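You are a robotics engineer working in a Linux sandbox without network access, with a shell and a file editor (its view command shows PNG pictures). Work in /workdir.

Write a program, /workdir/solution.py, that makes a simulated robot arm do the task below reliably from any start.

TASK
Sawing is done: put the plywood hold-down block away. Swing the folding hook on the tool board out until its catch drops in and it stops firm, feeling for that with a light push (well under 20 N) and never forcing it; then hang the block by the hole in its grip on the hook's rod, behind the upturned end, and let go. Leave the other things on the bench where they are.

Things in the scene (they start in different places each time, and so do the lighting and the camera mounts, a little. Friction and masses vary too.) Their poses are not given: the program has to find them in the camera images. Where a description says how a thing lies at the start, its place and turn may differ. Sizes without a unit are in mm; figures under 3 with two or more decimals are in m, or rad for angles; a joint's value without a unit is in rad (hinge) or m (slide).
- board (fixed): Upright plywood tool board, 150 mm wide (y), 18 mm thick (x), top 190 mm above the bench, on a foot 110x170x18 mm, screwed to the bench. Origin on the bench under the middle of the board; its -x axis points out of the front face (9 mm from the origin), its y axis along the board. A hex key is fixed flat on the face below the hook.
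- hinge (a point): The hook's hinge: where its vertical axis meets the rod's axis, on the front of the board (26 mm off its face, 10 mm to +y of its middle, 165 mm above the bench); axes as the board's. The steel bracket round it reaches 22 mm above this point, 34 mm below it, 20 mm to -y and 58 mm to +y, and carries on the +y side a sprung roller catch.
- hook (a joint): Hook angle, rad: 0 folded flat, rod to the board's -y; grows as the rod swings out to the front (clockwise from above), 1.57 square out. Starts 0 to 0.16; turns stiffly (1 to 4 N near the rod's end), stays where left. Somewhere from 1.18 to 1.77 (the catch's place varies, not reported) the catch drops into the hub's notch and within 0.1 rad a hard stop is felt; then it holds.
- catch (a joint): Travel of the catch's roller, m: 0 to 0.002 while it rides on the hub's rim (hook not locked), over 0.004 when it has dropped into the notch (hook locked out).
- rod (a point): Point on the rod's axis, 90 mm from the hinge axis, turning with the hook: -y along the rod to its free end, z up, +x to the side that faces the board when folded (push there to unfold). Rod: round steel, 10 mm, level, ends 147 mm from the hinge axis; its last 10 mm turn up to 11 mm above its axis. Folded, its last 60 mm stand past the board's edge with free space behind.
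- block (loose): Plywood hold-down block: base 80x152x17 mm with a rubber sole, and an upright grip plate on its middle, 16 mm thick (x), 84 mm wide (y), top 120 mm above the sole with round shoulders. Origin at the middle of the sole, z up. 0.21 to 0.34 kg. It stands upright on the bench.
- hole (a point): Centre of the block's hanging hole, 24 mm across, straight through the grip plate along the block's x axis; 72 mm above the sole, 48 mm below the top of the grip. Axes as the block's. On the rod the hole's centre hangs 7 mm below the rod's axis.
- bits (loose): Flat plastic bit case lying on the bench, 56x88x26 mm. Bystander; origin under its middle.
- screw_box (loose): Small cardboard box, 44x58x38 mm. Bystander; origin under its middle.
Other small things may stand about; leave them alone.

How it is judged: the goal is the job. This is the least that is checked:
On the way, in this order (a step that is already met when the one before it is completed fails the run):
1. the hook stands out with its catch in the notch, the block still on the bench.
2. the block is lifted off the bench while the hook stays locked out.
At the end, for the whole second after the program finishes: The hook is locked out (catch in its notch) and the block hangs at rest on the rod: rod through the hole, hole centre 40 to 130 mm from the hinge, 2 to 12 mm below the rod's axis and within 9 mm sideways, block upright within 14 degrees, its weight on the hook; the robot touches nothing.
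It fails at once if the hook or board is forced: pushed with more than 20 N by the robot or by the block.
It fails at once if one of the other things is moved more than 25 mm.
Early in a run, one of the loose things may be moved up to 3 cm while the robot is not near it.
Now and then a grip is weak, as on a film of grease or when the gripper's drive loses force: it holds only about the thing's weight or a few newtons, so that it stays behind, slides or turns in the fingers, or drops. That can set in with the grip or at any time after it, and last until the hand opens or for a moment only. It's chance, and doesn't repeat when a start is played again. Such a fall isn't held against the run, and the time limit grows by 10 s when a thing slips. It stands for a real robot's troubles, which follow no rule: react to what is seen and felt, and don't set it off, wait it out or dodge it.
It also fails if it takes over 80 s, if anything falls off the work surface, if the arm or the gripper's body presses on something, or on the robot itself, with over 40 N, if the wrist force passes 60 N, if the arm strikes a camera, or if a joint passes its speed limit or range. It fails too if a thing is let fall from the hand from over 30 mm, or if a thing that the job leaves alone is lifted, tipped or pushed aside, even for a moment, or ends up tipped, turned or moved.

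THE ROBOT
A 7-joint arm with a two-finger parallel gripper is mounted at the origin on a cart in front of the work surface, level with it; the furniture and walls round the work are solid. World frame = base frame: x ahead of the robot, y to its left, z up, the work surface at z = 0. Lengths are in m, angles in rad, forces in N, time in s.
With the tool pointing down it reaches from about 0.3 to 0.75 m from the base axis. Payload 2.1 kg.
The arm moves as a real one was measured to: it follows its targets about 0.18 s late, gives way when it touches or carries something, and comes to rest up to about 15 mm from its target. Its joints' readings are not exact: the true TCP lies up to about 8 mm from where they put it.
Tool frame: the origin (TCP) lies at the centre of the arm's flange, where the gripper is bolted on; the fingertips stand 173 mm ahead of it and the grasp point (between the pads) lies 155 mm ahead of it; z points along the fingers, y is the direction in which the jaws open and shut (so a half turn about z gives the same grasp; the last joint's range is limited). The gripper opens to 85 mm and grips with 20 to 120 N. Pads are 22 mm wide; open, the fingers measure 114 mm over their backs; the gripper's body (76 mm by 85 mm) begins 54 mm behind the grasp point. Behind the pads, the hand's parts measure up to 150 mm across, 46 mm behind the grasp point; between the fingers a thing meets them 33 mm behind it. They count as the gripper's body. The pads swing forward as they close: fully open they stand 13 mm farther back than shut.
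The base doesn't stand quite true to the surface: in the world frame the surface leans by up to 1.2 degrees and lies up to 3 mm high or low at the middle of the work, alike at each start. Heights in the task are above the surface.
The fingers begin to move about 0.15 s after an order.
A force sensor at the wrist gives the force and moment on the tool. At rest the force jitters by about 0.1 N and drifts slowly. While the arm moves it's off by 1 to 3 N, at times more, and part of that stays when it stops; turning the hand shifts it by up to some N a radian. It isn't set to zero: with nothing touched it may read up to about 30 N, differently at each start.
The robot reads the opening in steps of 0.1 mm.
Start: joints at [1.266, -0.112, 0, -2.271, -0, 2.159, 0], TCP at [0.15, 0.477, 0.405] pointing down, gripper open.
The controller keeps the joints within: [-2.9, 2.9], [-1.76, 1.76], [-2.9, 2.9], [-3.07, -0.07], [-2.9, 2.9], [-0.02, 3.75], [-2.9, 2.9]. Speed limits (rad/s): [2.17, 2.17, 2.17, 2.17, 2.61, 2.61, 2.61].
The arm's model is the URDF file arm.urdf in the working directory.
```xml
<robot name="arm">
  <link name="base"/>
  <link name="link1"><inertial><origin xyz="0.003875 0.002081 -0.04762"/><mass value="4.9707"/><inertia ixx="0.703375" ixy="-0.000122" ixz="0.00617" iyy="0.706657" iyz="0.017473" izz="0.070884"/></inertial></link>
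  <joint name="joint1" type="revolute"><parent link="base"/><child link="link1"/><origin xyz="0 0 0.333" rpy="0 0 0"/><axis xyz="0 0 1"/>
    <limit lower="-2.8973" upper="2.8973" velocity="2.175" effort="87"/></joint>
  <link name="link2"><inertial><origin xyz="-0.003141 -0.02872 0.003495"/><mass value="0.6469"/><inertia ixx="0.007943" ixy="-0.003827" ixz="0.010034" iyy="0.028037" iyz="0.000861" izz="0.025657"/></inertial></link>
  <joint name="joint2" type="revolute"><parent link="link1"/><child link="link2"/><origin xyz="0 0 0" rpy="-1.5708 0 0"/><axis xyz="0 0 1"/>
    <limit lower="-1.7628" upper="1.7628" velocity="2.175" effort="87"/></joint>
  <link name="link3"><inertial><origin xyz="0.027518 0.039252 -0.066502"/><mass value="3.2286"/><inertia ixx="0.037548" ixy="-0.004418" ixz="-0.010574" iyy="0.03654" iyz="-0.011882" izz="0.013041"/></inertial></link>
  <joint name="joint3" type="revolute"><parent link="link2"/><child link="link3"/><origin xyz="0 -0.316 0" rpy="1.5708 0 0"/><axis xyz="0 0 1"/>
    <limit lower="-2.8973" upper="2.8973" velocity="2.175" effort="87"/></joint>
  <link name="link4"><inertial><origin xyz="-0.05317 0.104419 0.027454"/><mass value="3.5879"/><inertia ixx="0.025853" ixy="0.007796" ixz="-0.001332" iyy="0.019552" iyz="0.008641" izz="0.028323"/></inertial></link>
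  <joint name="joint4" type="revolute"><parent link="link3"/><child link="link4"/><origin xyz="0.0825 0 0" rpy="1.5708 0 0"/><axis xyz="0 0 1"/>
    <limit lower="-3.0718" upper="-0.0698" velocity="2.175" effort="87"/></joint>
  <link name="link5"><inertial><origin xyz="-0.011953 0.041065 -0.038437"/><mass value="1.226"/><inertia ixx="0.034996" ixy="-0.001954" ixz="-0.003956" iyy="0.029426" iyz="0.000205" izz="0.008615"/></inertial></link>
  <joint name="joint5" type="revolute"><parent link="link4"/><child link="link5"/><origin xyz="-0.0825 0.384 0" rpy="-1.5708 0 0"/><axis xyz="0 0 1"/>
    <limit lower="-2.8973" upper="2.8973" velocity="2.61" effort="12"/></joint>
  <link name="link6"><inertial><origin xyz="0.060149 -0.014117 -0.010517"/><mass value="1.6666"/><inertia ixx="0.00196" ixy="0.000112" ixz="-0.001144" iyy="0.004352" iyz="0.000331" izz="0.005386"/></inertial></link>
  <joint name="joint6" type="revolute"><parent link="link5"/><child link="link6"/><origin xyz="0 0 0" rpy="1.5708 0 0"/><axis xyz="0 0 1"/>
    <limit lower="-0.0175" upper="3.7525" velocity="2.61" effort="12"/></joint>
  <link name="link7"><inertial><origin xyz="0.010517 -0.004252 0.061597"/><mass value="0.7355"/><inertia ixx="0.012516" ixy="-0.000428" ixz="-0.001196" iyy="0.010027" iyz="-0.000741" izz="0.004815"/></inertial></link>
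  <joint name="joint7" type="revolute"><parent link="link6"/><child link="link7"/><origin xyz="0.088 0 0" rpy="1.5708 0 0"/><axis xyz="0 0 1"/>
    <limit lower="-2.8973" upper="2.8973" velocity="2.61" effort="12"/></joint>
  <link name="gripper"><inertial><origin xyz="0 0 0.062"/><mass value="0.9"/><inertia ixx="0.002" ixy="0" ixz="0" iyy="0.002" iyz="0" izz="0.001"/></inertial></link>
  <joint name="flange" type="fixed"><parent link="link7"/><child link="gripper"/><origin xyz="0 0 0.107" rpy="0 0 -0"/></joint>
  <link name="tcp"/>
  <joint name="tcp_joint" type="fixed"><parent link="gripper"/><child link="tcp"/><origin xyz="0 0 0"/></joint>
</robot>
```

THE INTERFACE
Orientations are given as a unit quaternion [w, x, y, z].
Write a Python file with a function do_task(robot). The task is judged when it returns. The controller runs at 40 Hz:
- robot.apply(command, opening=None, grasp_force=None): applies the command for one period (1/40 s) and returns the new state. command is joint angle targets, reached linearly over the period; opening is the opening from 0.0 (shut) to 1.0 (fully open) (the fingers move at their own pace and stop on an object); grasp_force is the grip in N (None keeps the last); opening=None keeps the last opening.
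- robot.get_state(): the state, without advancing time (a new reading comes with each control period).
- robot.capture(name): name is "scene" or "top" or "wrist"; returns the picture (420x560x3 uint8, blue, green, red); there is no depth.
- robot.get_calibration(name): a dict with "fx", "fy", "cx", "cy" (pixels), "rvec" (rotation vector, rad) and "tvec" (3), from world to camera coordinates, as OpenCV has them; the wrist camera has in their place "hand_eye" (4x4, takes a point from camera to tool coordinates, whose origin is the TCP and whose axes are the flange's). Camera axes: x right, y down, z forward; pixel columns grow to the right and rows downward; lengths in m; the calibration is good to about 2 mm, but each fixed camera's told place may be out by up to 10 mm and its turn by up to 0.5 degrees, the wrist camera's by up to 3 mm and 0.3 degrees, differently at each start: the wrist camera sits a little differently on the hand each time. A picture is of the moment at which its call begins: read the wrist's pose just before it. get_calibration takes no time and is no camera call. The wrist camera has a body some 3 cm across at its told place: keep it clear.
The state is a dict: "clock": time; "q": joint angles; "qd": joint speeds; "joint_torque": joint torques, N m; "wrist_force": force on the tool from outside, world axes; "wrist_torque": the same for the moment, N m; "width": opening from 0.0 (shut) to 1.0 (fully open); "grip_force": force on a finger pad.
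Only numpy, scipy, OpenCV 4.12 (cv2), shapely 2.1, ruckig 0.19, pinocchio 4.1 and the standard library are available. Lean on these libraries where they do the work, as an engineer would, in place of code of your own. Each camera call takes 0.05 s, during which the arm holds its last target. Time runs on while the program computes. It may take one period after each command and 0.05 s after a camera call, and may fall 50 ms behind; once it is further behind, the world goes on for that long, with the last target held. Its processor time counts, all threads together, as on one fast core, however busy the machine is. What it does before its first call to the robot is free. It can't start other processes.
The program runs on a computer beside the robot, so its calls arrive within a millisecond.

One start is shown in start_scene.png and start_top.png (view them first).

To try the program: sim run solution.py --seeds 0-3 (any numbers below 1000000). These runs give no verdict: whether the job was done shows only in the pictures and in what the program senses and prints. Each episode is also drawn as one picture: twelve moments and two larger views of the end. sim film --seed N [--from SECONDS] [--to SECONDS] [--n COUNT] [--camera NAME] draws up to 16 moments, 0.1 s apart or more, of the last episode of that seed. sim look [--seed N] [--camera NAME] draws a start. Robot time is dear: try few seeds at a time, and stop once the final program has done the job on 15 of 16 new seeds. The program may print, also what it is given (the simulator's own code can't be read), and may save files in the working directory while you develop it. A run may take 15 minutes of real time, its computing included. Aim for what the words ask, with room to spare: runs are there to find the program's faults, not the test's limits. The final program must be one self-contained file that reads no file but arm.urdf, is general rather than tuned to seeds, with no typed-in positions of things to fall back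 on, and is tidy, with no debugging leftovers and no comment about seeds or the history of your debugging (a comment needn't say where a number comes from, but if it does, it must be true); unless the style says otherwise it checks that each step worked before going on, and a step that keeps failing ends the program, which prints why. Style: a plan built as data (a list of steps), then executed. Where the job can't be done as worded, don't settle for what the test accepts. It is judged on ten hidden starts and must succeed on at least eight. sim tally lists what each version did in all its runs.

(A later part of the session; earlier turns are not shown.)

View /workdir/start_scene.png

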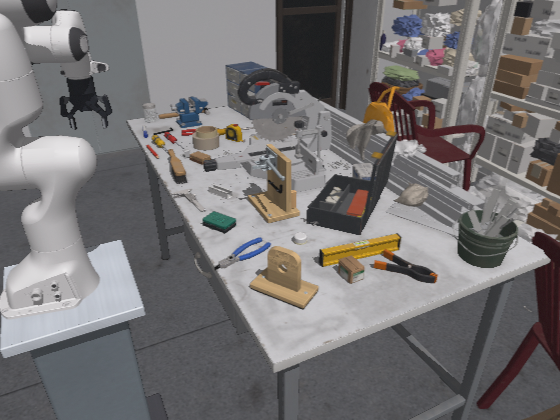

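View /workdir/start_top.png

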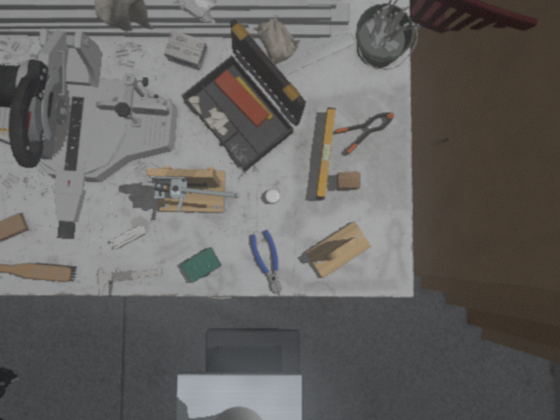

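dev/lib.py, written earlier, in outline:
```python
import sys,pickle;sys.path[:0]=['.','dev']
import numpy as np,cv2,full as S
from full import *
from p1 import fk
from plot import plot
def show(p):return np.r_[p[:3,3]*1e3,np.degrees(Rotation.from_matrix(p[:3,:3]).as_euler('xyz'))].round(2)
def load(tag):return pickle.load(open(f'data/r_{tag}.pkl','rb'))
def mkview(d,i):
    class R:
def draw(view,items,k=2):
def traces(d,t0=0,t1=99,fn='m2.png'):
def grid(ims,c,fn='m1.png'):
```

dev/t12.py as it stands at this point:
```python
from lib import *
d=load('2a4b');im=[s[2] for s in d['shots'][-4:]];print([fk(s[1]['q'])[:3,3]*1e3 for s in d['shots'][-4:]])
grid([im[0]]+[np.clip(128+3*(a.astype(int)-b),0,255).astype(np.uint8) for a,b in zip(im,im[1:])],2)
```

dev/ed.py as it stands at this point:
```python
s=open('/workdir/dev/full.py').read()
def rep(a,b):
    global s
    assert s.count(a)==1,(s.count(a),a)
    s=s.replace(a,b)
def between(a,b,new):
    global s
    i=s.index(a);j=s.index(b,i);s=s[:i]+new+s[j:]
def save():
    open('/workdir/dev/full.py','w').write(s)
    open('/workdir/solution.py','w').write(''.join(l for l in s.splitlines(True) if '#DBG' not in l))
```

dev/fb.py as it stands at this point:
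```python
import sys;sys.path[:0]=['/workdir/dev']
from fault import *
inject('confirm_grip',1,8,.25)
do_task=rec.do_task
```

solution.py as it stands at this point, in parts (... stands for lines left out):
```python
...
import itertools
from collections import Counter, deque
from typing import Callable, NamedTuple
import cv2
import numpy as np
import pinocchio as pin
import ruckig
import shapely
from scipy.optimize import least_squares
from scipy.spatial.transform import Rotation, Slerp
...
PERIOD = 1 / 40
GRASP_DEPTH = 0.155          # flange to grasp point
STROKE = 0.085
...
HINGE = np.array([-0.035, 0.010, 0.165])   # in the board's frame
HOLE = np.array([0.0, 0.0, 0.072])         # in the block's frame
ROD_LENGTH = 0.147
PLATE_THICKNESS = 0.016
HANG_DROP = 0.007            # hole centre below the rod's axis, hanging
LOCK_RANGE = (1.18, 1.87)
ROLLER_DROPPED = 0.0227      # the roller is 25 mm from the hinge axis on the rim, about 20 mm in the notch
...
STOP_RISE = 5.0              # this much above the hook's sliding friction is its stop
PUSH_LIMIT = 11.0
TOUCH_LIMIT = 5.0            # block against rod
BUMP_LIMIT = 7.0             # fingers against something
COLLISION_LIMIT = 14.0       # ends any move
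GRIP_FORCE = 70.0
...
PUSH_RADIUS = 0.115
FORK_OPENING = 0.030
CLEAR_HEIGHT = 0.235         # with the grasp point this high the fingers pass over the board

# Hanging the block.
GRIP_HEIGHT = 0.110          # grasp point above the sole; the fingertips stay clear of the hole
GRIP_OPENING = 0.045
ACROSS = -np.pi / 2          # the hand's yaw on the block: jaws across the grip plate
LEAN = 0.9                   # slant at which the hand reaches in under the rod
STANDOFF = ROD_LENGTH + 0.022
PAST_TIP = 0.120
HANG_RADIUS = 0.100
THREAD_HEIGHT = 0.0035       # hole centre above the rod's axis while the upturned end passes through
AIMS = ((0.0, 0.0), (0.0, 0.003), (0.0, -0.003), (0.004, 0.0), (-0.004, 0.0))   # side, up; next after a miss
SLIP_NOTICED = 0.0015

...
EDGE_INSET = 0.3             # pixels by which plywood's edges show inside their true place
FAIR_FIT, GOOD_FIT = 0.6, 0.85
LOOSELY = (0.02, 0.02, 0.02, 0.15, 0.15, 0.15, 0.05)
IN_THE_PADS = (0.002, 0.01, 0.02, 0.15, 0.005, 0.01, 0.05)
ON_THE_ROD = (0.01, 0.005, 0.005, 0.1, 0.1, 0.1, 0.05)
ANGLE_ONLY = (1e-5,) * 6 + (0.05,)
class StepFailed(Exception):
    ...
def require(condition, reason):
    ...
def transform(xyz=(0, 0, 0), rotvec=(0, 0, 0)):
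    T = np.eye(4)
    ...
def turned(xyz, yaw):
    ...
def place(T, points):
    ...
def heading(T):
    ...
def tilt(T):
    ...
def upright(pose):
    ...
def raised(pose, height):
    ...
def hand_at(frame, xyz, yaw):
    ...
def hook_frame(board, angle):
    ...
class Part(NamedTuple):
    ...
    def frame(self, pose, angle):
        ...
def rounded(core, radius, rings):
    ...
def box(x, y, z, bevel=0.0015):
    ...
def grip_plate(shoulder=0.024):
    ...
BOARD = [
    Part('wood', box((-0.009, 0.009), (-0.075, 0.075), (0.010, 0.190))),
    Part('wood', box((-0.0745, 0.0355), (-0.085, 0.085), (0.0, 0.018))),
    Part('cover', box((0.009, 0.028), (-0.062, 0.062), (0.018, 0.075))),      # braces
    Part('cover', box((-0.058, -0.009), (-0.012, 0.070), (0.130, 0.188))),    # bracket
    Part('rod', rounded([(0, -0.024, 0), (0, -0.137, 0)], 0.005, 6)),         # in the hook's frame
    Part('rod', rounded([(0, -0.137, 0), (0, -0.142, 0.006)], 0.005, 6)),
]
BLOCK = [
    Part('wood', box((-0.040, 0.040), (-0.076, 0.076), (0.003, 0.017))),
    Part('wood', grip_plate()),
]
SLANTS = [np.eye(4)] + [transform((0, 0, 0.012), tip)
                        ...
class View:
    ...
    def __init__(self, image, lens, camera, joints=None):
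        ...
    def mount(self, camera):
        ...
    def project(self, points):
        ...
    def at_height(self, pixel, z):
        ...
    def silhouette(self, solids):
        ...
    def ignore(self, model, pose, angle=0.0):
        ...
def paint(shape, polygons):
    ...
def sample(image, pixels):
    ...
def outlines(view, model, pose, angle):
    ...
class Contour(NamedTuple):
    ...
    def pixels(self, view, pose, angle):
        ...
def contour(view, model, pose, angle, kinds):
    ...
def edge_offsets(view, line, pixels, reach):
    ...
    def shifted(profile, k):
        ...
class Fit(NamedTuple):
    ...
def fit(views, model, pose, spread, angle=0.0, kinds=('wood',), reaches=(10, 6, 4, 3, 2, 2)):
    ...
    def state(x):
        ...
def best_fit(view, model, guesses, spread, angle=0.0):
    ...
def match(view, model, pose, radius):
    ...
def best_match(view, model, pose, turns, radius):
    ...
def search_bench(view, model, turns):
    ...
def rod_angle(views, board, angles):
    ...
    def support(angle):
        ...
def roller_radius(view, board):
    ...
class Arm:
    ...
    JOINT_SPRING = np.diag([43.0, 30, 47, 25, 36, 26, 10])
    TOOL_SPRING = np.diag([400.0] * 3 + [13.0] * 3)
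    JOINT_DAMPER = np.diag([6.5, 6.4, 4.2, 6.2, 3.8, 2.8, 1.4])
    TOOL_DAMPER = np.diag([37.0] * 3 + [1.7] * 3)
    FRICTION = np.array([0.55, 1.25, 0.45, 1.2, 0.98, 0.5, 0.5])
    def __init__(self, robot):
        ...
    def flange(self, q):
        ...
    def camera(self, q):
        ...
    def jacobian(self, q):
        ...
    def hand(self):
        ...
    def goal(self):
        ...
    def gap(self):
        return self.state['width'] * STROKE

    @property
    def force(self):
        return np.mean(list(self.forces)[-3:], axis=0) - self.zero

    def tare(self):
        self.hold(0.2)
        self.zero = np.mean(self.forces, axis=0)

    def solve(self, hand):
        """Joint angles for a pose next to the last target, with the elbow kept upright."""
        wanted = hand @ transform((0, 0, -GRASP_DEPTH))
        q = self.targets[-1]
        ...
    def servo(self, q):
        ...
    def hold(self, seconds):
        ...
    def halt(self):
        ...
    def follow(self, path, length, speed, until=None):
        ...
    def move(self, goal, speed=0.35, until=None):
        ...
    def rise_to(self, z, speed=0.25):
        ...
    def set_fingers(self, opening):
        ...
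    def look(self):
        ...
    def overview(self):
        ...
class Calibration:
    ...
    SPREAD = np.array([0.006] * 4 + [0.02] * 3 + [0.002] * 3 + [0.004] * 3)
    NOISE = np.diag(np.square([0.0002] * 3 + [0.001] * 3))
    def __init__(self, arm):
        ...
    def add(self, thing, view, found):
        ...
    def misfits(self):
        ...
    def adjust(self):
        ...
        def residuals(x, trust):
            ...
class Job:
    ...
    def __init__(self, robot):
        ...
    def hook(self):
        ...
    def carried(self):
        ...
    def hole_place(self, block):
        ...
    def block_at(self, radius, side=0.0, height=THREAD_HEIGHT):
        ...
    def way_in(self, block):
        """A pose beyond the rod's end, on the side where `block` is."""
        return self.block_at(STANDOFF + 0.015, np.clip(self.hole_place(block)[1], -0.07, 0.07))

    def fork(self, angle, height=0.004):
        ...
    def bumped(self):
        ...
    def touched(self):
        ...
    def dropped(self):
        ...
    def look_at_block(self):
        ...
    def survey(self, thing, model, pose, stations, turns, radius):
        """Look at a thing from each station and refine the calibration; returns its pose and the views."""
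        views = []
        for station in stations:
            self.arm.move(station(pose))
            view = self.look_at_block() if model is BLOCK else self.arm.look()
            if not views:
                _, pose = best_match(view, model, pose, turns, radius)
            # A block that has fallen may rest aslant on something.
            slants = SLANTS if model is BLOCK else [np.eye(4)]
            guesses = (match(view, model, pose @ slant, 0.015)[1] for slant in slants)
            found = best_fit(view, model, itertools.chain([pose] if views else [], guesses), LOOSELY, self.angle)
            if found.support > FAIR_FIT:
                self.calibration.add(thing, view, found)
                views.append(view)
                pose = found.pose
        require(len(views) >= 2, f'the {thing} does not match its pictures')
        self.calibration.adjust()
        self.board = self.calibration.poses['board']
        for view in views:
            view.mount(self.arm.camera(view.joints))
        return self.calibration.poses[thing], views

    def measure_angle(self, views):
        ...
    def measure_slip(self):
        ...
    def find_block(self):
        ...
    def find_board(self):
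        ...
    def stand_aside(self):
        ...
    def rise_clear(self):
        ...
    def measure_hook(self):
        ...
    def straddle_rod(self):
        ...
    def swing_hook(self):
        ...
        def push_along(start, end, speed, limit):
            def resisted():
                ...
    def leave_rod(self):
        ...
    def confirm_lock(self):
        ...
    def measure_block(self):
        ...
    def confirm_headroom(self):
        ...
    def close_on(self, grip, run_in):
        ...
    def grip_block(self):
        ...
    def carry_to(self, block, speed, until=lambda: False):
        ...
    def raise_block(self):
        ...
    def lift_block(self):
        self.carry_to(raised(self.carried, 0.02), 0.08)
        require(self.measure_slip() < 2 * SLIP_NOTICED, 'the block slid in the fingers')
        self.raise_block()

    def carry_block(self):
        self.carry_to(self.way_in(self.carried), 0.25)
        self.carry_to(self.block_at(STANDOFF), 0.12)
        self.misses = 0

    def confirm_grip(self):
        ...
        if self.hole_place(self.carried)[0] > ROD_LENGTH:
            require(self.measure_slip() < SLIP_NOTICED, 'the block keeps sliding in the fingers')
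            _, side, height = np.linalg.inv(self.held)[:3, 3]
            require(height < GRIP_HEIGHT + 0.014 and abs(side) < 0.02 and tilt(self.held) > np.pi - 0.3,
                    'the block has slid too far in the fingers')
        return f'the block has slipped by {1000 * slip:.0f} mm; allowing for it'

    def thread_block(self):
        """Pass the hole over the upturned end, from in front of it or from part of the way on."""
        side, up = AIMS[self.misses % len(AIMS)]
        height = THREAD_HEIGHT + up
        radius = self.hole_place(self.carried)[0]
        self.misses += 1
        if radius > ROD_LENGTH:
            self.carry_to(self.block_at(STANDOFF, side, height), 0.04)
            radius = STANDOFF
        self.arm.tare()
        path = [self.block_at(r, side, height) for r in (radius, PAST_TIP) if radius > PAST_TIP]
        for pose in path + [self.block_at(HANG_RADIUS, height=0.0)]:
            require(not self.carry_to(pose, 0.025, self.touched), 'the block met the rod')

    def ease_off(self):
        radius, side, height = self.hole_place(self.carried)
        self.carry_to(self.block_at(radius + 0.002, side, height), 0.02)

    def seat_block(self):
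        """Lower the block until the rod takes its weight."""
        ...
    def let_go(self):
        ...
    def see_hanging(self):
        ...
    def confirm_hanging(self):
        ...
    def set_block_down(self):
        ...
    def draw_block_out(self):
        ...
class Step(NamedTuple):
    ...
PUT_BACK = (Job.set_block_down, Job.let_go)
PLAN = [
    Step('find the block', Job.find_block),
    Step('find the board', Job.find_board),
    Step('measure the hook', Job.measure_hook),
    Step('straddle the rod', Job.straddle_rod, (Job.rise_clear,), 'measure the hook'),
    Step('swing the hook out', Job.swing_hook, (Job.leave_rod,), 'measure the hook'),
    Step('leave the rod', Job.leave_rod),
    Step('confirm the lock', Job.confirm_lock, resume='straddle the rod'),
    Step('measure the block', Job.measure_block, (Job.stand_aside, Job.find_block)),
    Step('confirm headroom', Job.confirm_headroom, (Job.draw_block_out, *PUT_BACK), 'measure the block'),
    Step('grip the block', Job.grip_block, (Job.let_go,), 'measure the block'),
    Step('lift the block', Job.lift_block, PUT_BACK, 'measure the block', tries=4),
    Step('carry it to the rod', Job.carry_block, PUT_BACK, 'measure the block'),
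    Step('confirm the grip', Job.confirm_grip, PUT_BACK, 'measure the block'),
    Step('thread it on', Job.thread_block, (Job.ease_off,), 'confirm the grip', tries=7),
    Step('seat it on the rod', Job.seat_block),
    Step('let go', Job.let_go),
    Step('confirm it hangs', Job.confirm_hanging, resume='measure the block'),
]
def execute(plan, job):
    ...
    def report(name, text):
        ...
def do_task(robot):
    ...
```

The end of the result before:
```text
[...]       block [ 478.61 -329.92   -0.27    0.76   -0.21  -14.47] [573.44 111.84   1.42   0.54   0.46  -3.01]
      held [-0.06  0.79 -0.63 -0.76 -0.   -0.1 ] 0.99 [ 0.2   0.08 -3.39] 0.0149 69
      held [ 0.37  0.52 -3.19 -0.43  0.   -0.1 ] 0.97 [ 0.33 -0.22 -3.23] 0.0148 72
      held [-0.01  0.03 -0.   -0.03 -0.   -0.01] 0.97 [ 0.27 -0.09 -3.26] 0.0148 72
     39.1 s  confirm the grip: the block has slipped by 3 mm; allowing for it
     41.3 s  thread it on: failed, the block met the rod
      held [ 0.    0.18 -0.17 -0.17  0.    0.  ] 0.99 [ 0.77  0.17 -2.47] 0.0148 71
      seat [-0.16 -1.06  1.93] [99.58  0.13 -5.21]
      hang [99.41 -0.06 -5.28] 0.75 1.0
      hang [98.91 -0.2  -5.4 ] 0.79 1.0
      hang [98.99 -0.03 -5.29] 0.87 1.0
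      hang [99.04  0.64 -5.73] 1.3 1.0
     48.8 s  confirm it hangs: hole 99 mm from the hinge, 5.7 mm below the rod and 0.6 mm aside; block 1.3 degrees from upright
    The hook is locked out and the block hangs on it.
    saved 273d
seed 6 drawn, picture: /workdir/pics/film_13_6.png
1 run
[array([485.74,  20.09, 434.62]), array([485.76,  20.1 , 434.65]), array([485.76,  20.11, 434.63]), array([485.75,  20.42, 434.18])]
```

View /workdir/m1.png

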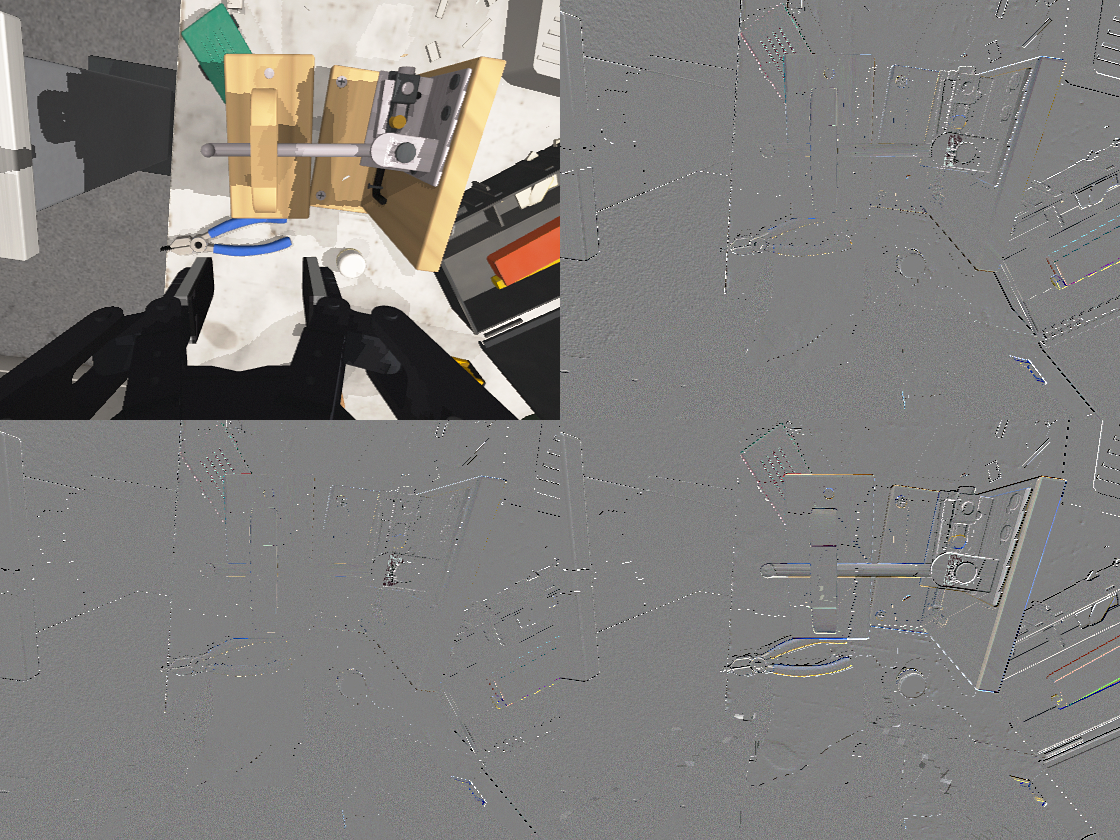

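```bash
cd /workdir; cat > dev/t12.py <<'E'
from lib import *
d=load('6269');print([(i,s[0],s[3][0]) for i,s in enumerate(d['shots'])]);grid([s[2] for s in d['shots'][11:17]],3)
E
python3 dev/t12.py; sim film --seed 5 --from 28.3 --to 30.5 --n 12
```

View /workdir/m1.png

```text
[(0, 'top', 'find_block'), (1, 'top', 'find_board'), (2, 'wrist', 'survey'), (3, 'wrist', 'survey'), (4, 'wrist', 'survey'), (5, 'wrist', 'survey'), (6, 'wrist', 'survey'), (7, 'wrist', 'look_at_block'), (8, 'wrist', 'look_at_block'), (9, 'wrist', 'look_at_block'), (10, 'wrist', 'look_at_block'), (11, 'wrist', 'look_at_block'), (12, 'wrist', 'look_at_block'), (13, 'wrist', 'look_at_block'), (14, 'wrist', 'look_at_block'), (15, 'wrist', 'look_at_block'), (16, 'top', 'find_block'), (17, 'wrist', 'look_at_block'), (18, 'wrist', 'look_at_block'), (19, 'wrist', 'look_at_block'), (20, 'top', 'find_block'), (21, 'wrist', 'look_at_block'), (22, 'wrist', 'look_at_block'), (23, 'wrist', 'look_at_block')]
picture: /workdir/pics/part_0_5.png
```

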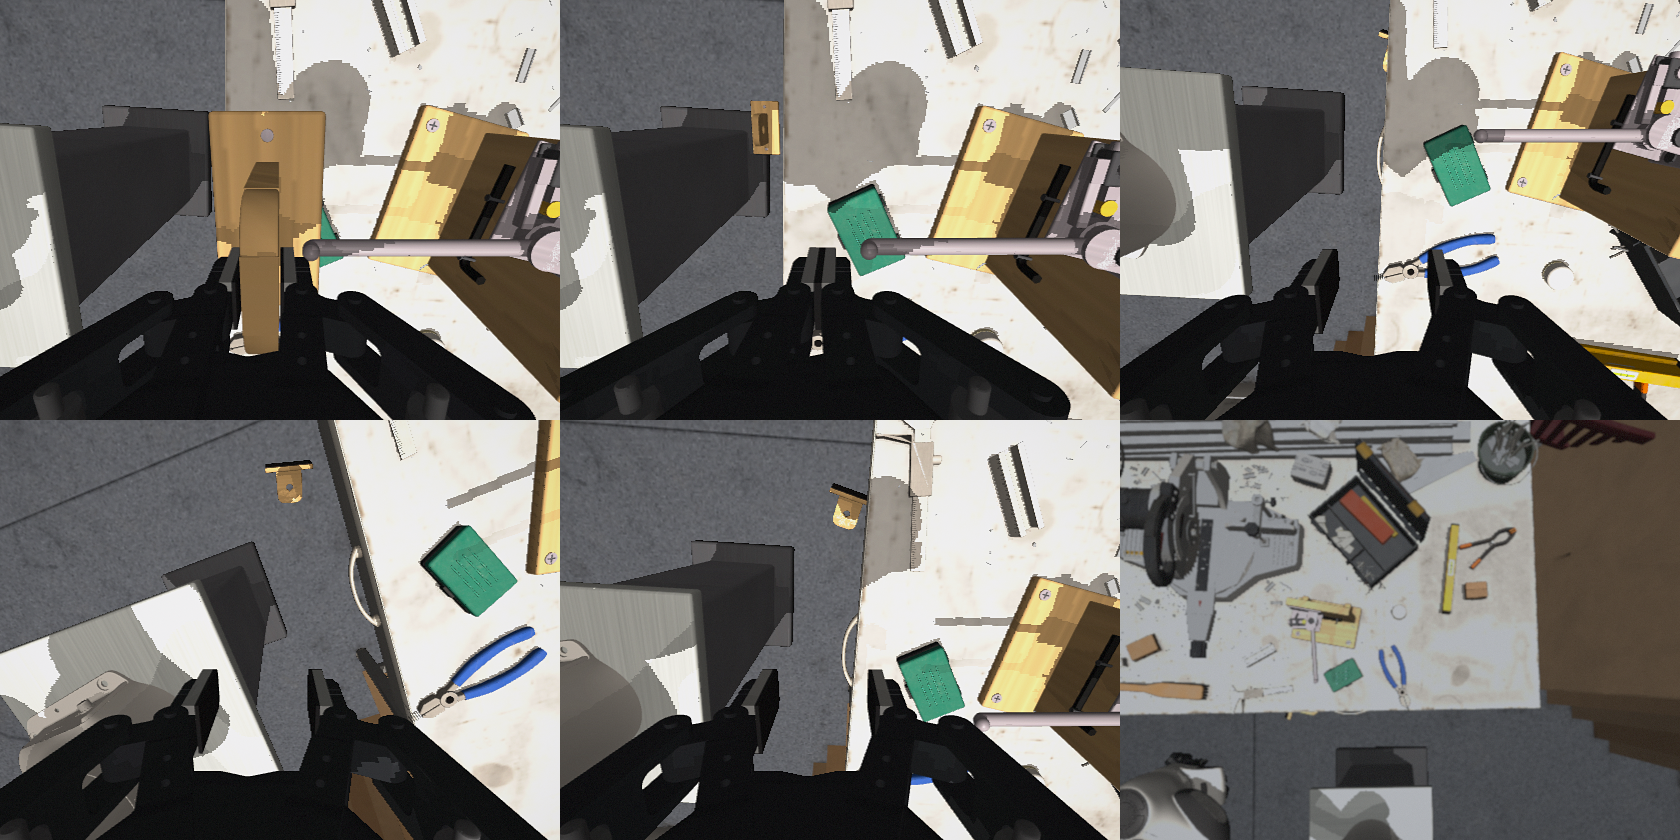

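```bash
cd /workdir; cat > dev/e3.py <<'E'
from ed import *
rep("STANDOFF = ROD_LENGTH + 0.022","STANDOFF = ROD_LENGTH + 0.019")
rep("self.block_at(STANDOFF + 0.015, np.clip(self.hole_place(block)[1], -0.07, 0.07))","self.block_at(STANDOFF + 0.004, np.clip(self.hole_place(block)[1], -0.07, 0.07))")
rep("self.carry_to(self.block_at(STANDOFF), 0.12)","self.carry_to(self.block_at(STANDOFF), 0.15)")
rep('''            if not views:
                _, pose = best_match(view, model, pose, turns, radius)
''','''            rough = pose if views else best_match(view, model, pose, turns, radius)[1]
''')
rep("(match(view, model, pose @ slant, 0.015)[1] for slant in slants)","(match(view, model, rough @ slant, 0.015)[1] for slant in slants)")
rep("itertools.chain([pose] if views else [], guesses)","itertools.chain([rough], guesses)")
between("    def thread_block","    def ease_off",'''    def thread_block(self):
        """Pass the hole over the upturned end, from in front of it or from part of the way on."""
        side, up = AIMS[self.misses % len(AIMS)]
        self.misses += 1
        radius = self.hole_place(self.carried)[0]
        start = STANDOFF if radius > ROD_LENGTH else radius
        path = [self.block_at(r, side, THREAD_HEIGHT + up) for r in (start, PAST_TIP) if start > PAST_TIP]
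        self.arm.tare(settle=0.0)
        for pose in path + [self.block_at(HANG_RADIUS, height=0.0)]:
            require(not self.carry_to(pose, 0.025, self.touched), 'the block met the rod')

''')
rep('''    def tare(self):
        self.hold(0.2)
''','''    def tare(self, settle=0.2):
        self.hold(settle)
''')
rep('''        require(self.measure_slip() < 2 * SLIP_NOTICED, 'the block slid in the fingers')
''','''        require(self.measure_slip() < 2 * SLIP_NOTICED, 'the block slid in the fingers')
        require(self.arm.state['grip_force'] > GRIP_FORCE / 2, 'the grip has gone weak')
''')
save()
E
python3 dev/e3.py; sim run dev/fb.py --seeds 24
```

```text
seed 24: ran (75.41 s, 0.48 s of it while the program computed)
  peaks (forces smoothed over 0.04 s; joint_speed as a share of its limit): {'wrist_N': 10.42, 'joint_speed': 0.76}
  printed:
      top block 0.94 [ 496.68 -283.73    0.      0.      0.      7.55]
      top board 0.82 [611.63 -25.95   0.     0.     0.     0.  ]
      view [628.53 -41.97   2.96  -0.32  -0.18   1.79] 0.99
      view [626.45 -44.46   0.95  -0.38  -0.05   1.79] 0.96
      cal [ 0.    0.01  0.05 -0.04  0.55 -0.54  1.  ] [-0.03 -0.03 -0.01] [0.2 0.2]
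      hook [621.84 -40.83  -0.48   0.18   0.43   0.56] [0.08 0.09 0.82] [24.87  0.  ]
      swing [2.5  8.04 1.49]
     11.5 s  swing the hook out: stop felt at 1.49 rad with 8.0 N
      view [616.85 -36.72  -4.06   0.51   1.14   0.59] 0.99
      view [616.38 -37.09  -1.24   0.36   0.75   0.57] 0.95
      view [616.03 -37.35  -3.16   0.46   1.08   0.57] 0.99
      cal [ 0.    0.15  0.04 -0.14  0.71 -0.37  1.11] [1.62 1.08 0.31] [0.5 0.4 1.7 0.4 0.6]
      hook [619.09 -37.96  -2.73   0.43   0.65   0.41] [1.49 1.47 0.94] [20.49 20.57 21.62]
     17.5 s  confirm the lock: hook at 1.47 rad, roller 20.5 mm from the hinge
      view [ 496.01 -323.94   -2.84    0.43    0.17    8.3 ] 1.0
      view [ 497.48 -323.99   -3.62    0.45   -0.16    8.32] 0.91
      view [ 496.19 -324.33   -3.1     0.14    0.27    8.28] 1.0
      cal [ 0.    0.    0.27 -0.33  0.8   0.02  0.94] [1.73 0.99 0.3 ] [0.3 0.3 2.1 0.5 1.  0.9 2.4 0.8]
      block [ 500.13 -322.71   -2.29    0.23   -0.41    8.65] [621.56 -34.97  -1.57   0.45   0.27   0.76]
      held [-0.19 -0.19 -0.8   0.1  -0.    0.06] 0.98 [-0.18 -0.17 -3.05] 0.015 70
      held [-0.05 -0.26 -1.08  0.29 -0.    0.07] 1.0 [-0.07 -0.19 -2.11] 0.0175 0
     29.3 s  thread it on: failed, the block fell from the fingers
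     29.3 s  thread it on: while recovering, the block fell from the fingers
      held [ -2.71  32.66  17.14 -33.6   -0.31  -0.76] 0.29 [0.02 0.11 2.21] 0.0 0
     29.5 s  confirm the grip: failed, the block fell from the fingers
      view [395.56 -25.36   7.84  -5.7   -1.85  -2.01] 1.0
      view [396.22 -25.8    6.62  -4.5   -2.39  -2.09] 0.95
      view [395.73 -24.98   7.41  -4.66  -1.89  -2.04] 1.0
      cal [ 0.    0.18  0.16 -0.31  0.8   0.01  0.94] [1.69 0.98 0.33] [0.5 0.5 2.  0.4 0.9 0.8 2.7 1.1 1.2 1.8 1. ]
      block [395.01 -25.54   6.21  -4.62  -2.25  -2.11] [620.58 -36.    -3.35   0.48   0.44   0.65]
     34.9 s  confirm headroom: failed, the rod is in the way of the hand
     50.1 s  measure the block: failed, the move is beyond the arm
      top block 0.93 [ 491.71 -311.69    0.      0.      0.      7.55]
      view [ 502.82 -324.22   -3.58    0.11   -0.01    9.23] 1.0
      view [ 503.68 -323.98   -3.28    0.42   -0.53    9.23] 0.89
      view [ 502.89 -324.23   -4.5     0.54    0.02    9.17] 1.0
      cal [ 0.    0.07  0.2  -0.38  0.83  0.12  0.87] [1.74 0.95 0.34] [0.7 0.8 2.2 0.5 1.1 0.7 2.2 1.1 1.2 1.8 1.2 1.  2.  1.3]
      block [ 504.2  -323.96   -3.02    0.41   -0.49    9.32] [621.45 -35.34  -2.5    0.49   0.29   0.75]
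      held [-0.22 -0.22 -1.11  0.06 -0.    0.04] 1.0 [ 0.19  0.1  -2.66] 0.015 70
      held [-0.13 -0.2  -0.81  0.08 -0.    0.03] 0.99 [-0.04  0.16 -2.59] 0.015 70
      seat [-0.65 -0.72  2.23] [99.64  0.02 -4.68]
      hang [98.64  0.62 -5.67] 0.96 1.0
      hang [98.55  0.65 -5.69] 1.02 1.0
      hang [98.88  0.56 -5.67] 0.91 1.0
      hang [99.02  0.4  -5.54] 0.83 0.99
     74.1 s  confirm it hangs: hole 99 mm from the hinge, 5.5 mm below the rod and 0.4 mm aside; block 0.8 degrees from upright
    The hook is locked out and the block hangs on it.
    saved 0cb1
seed 24 drawn, picture: /workdir/pics/film_14_24.png
1 run
```

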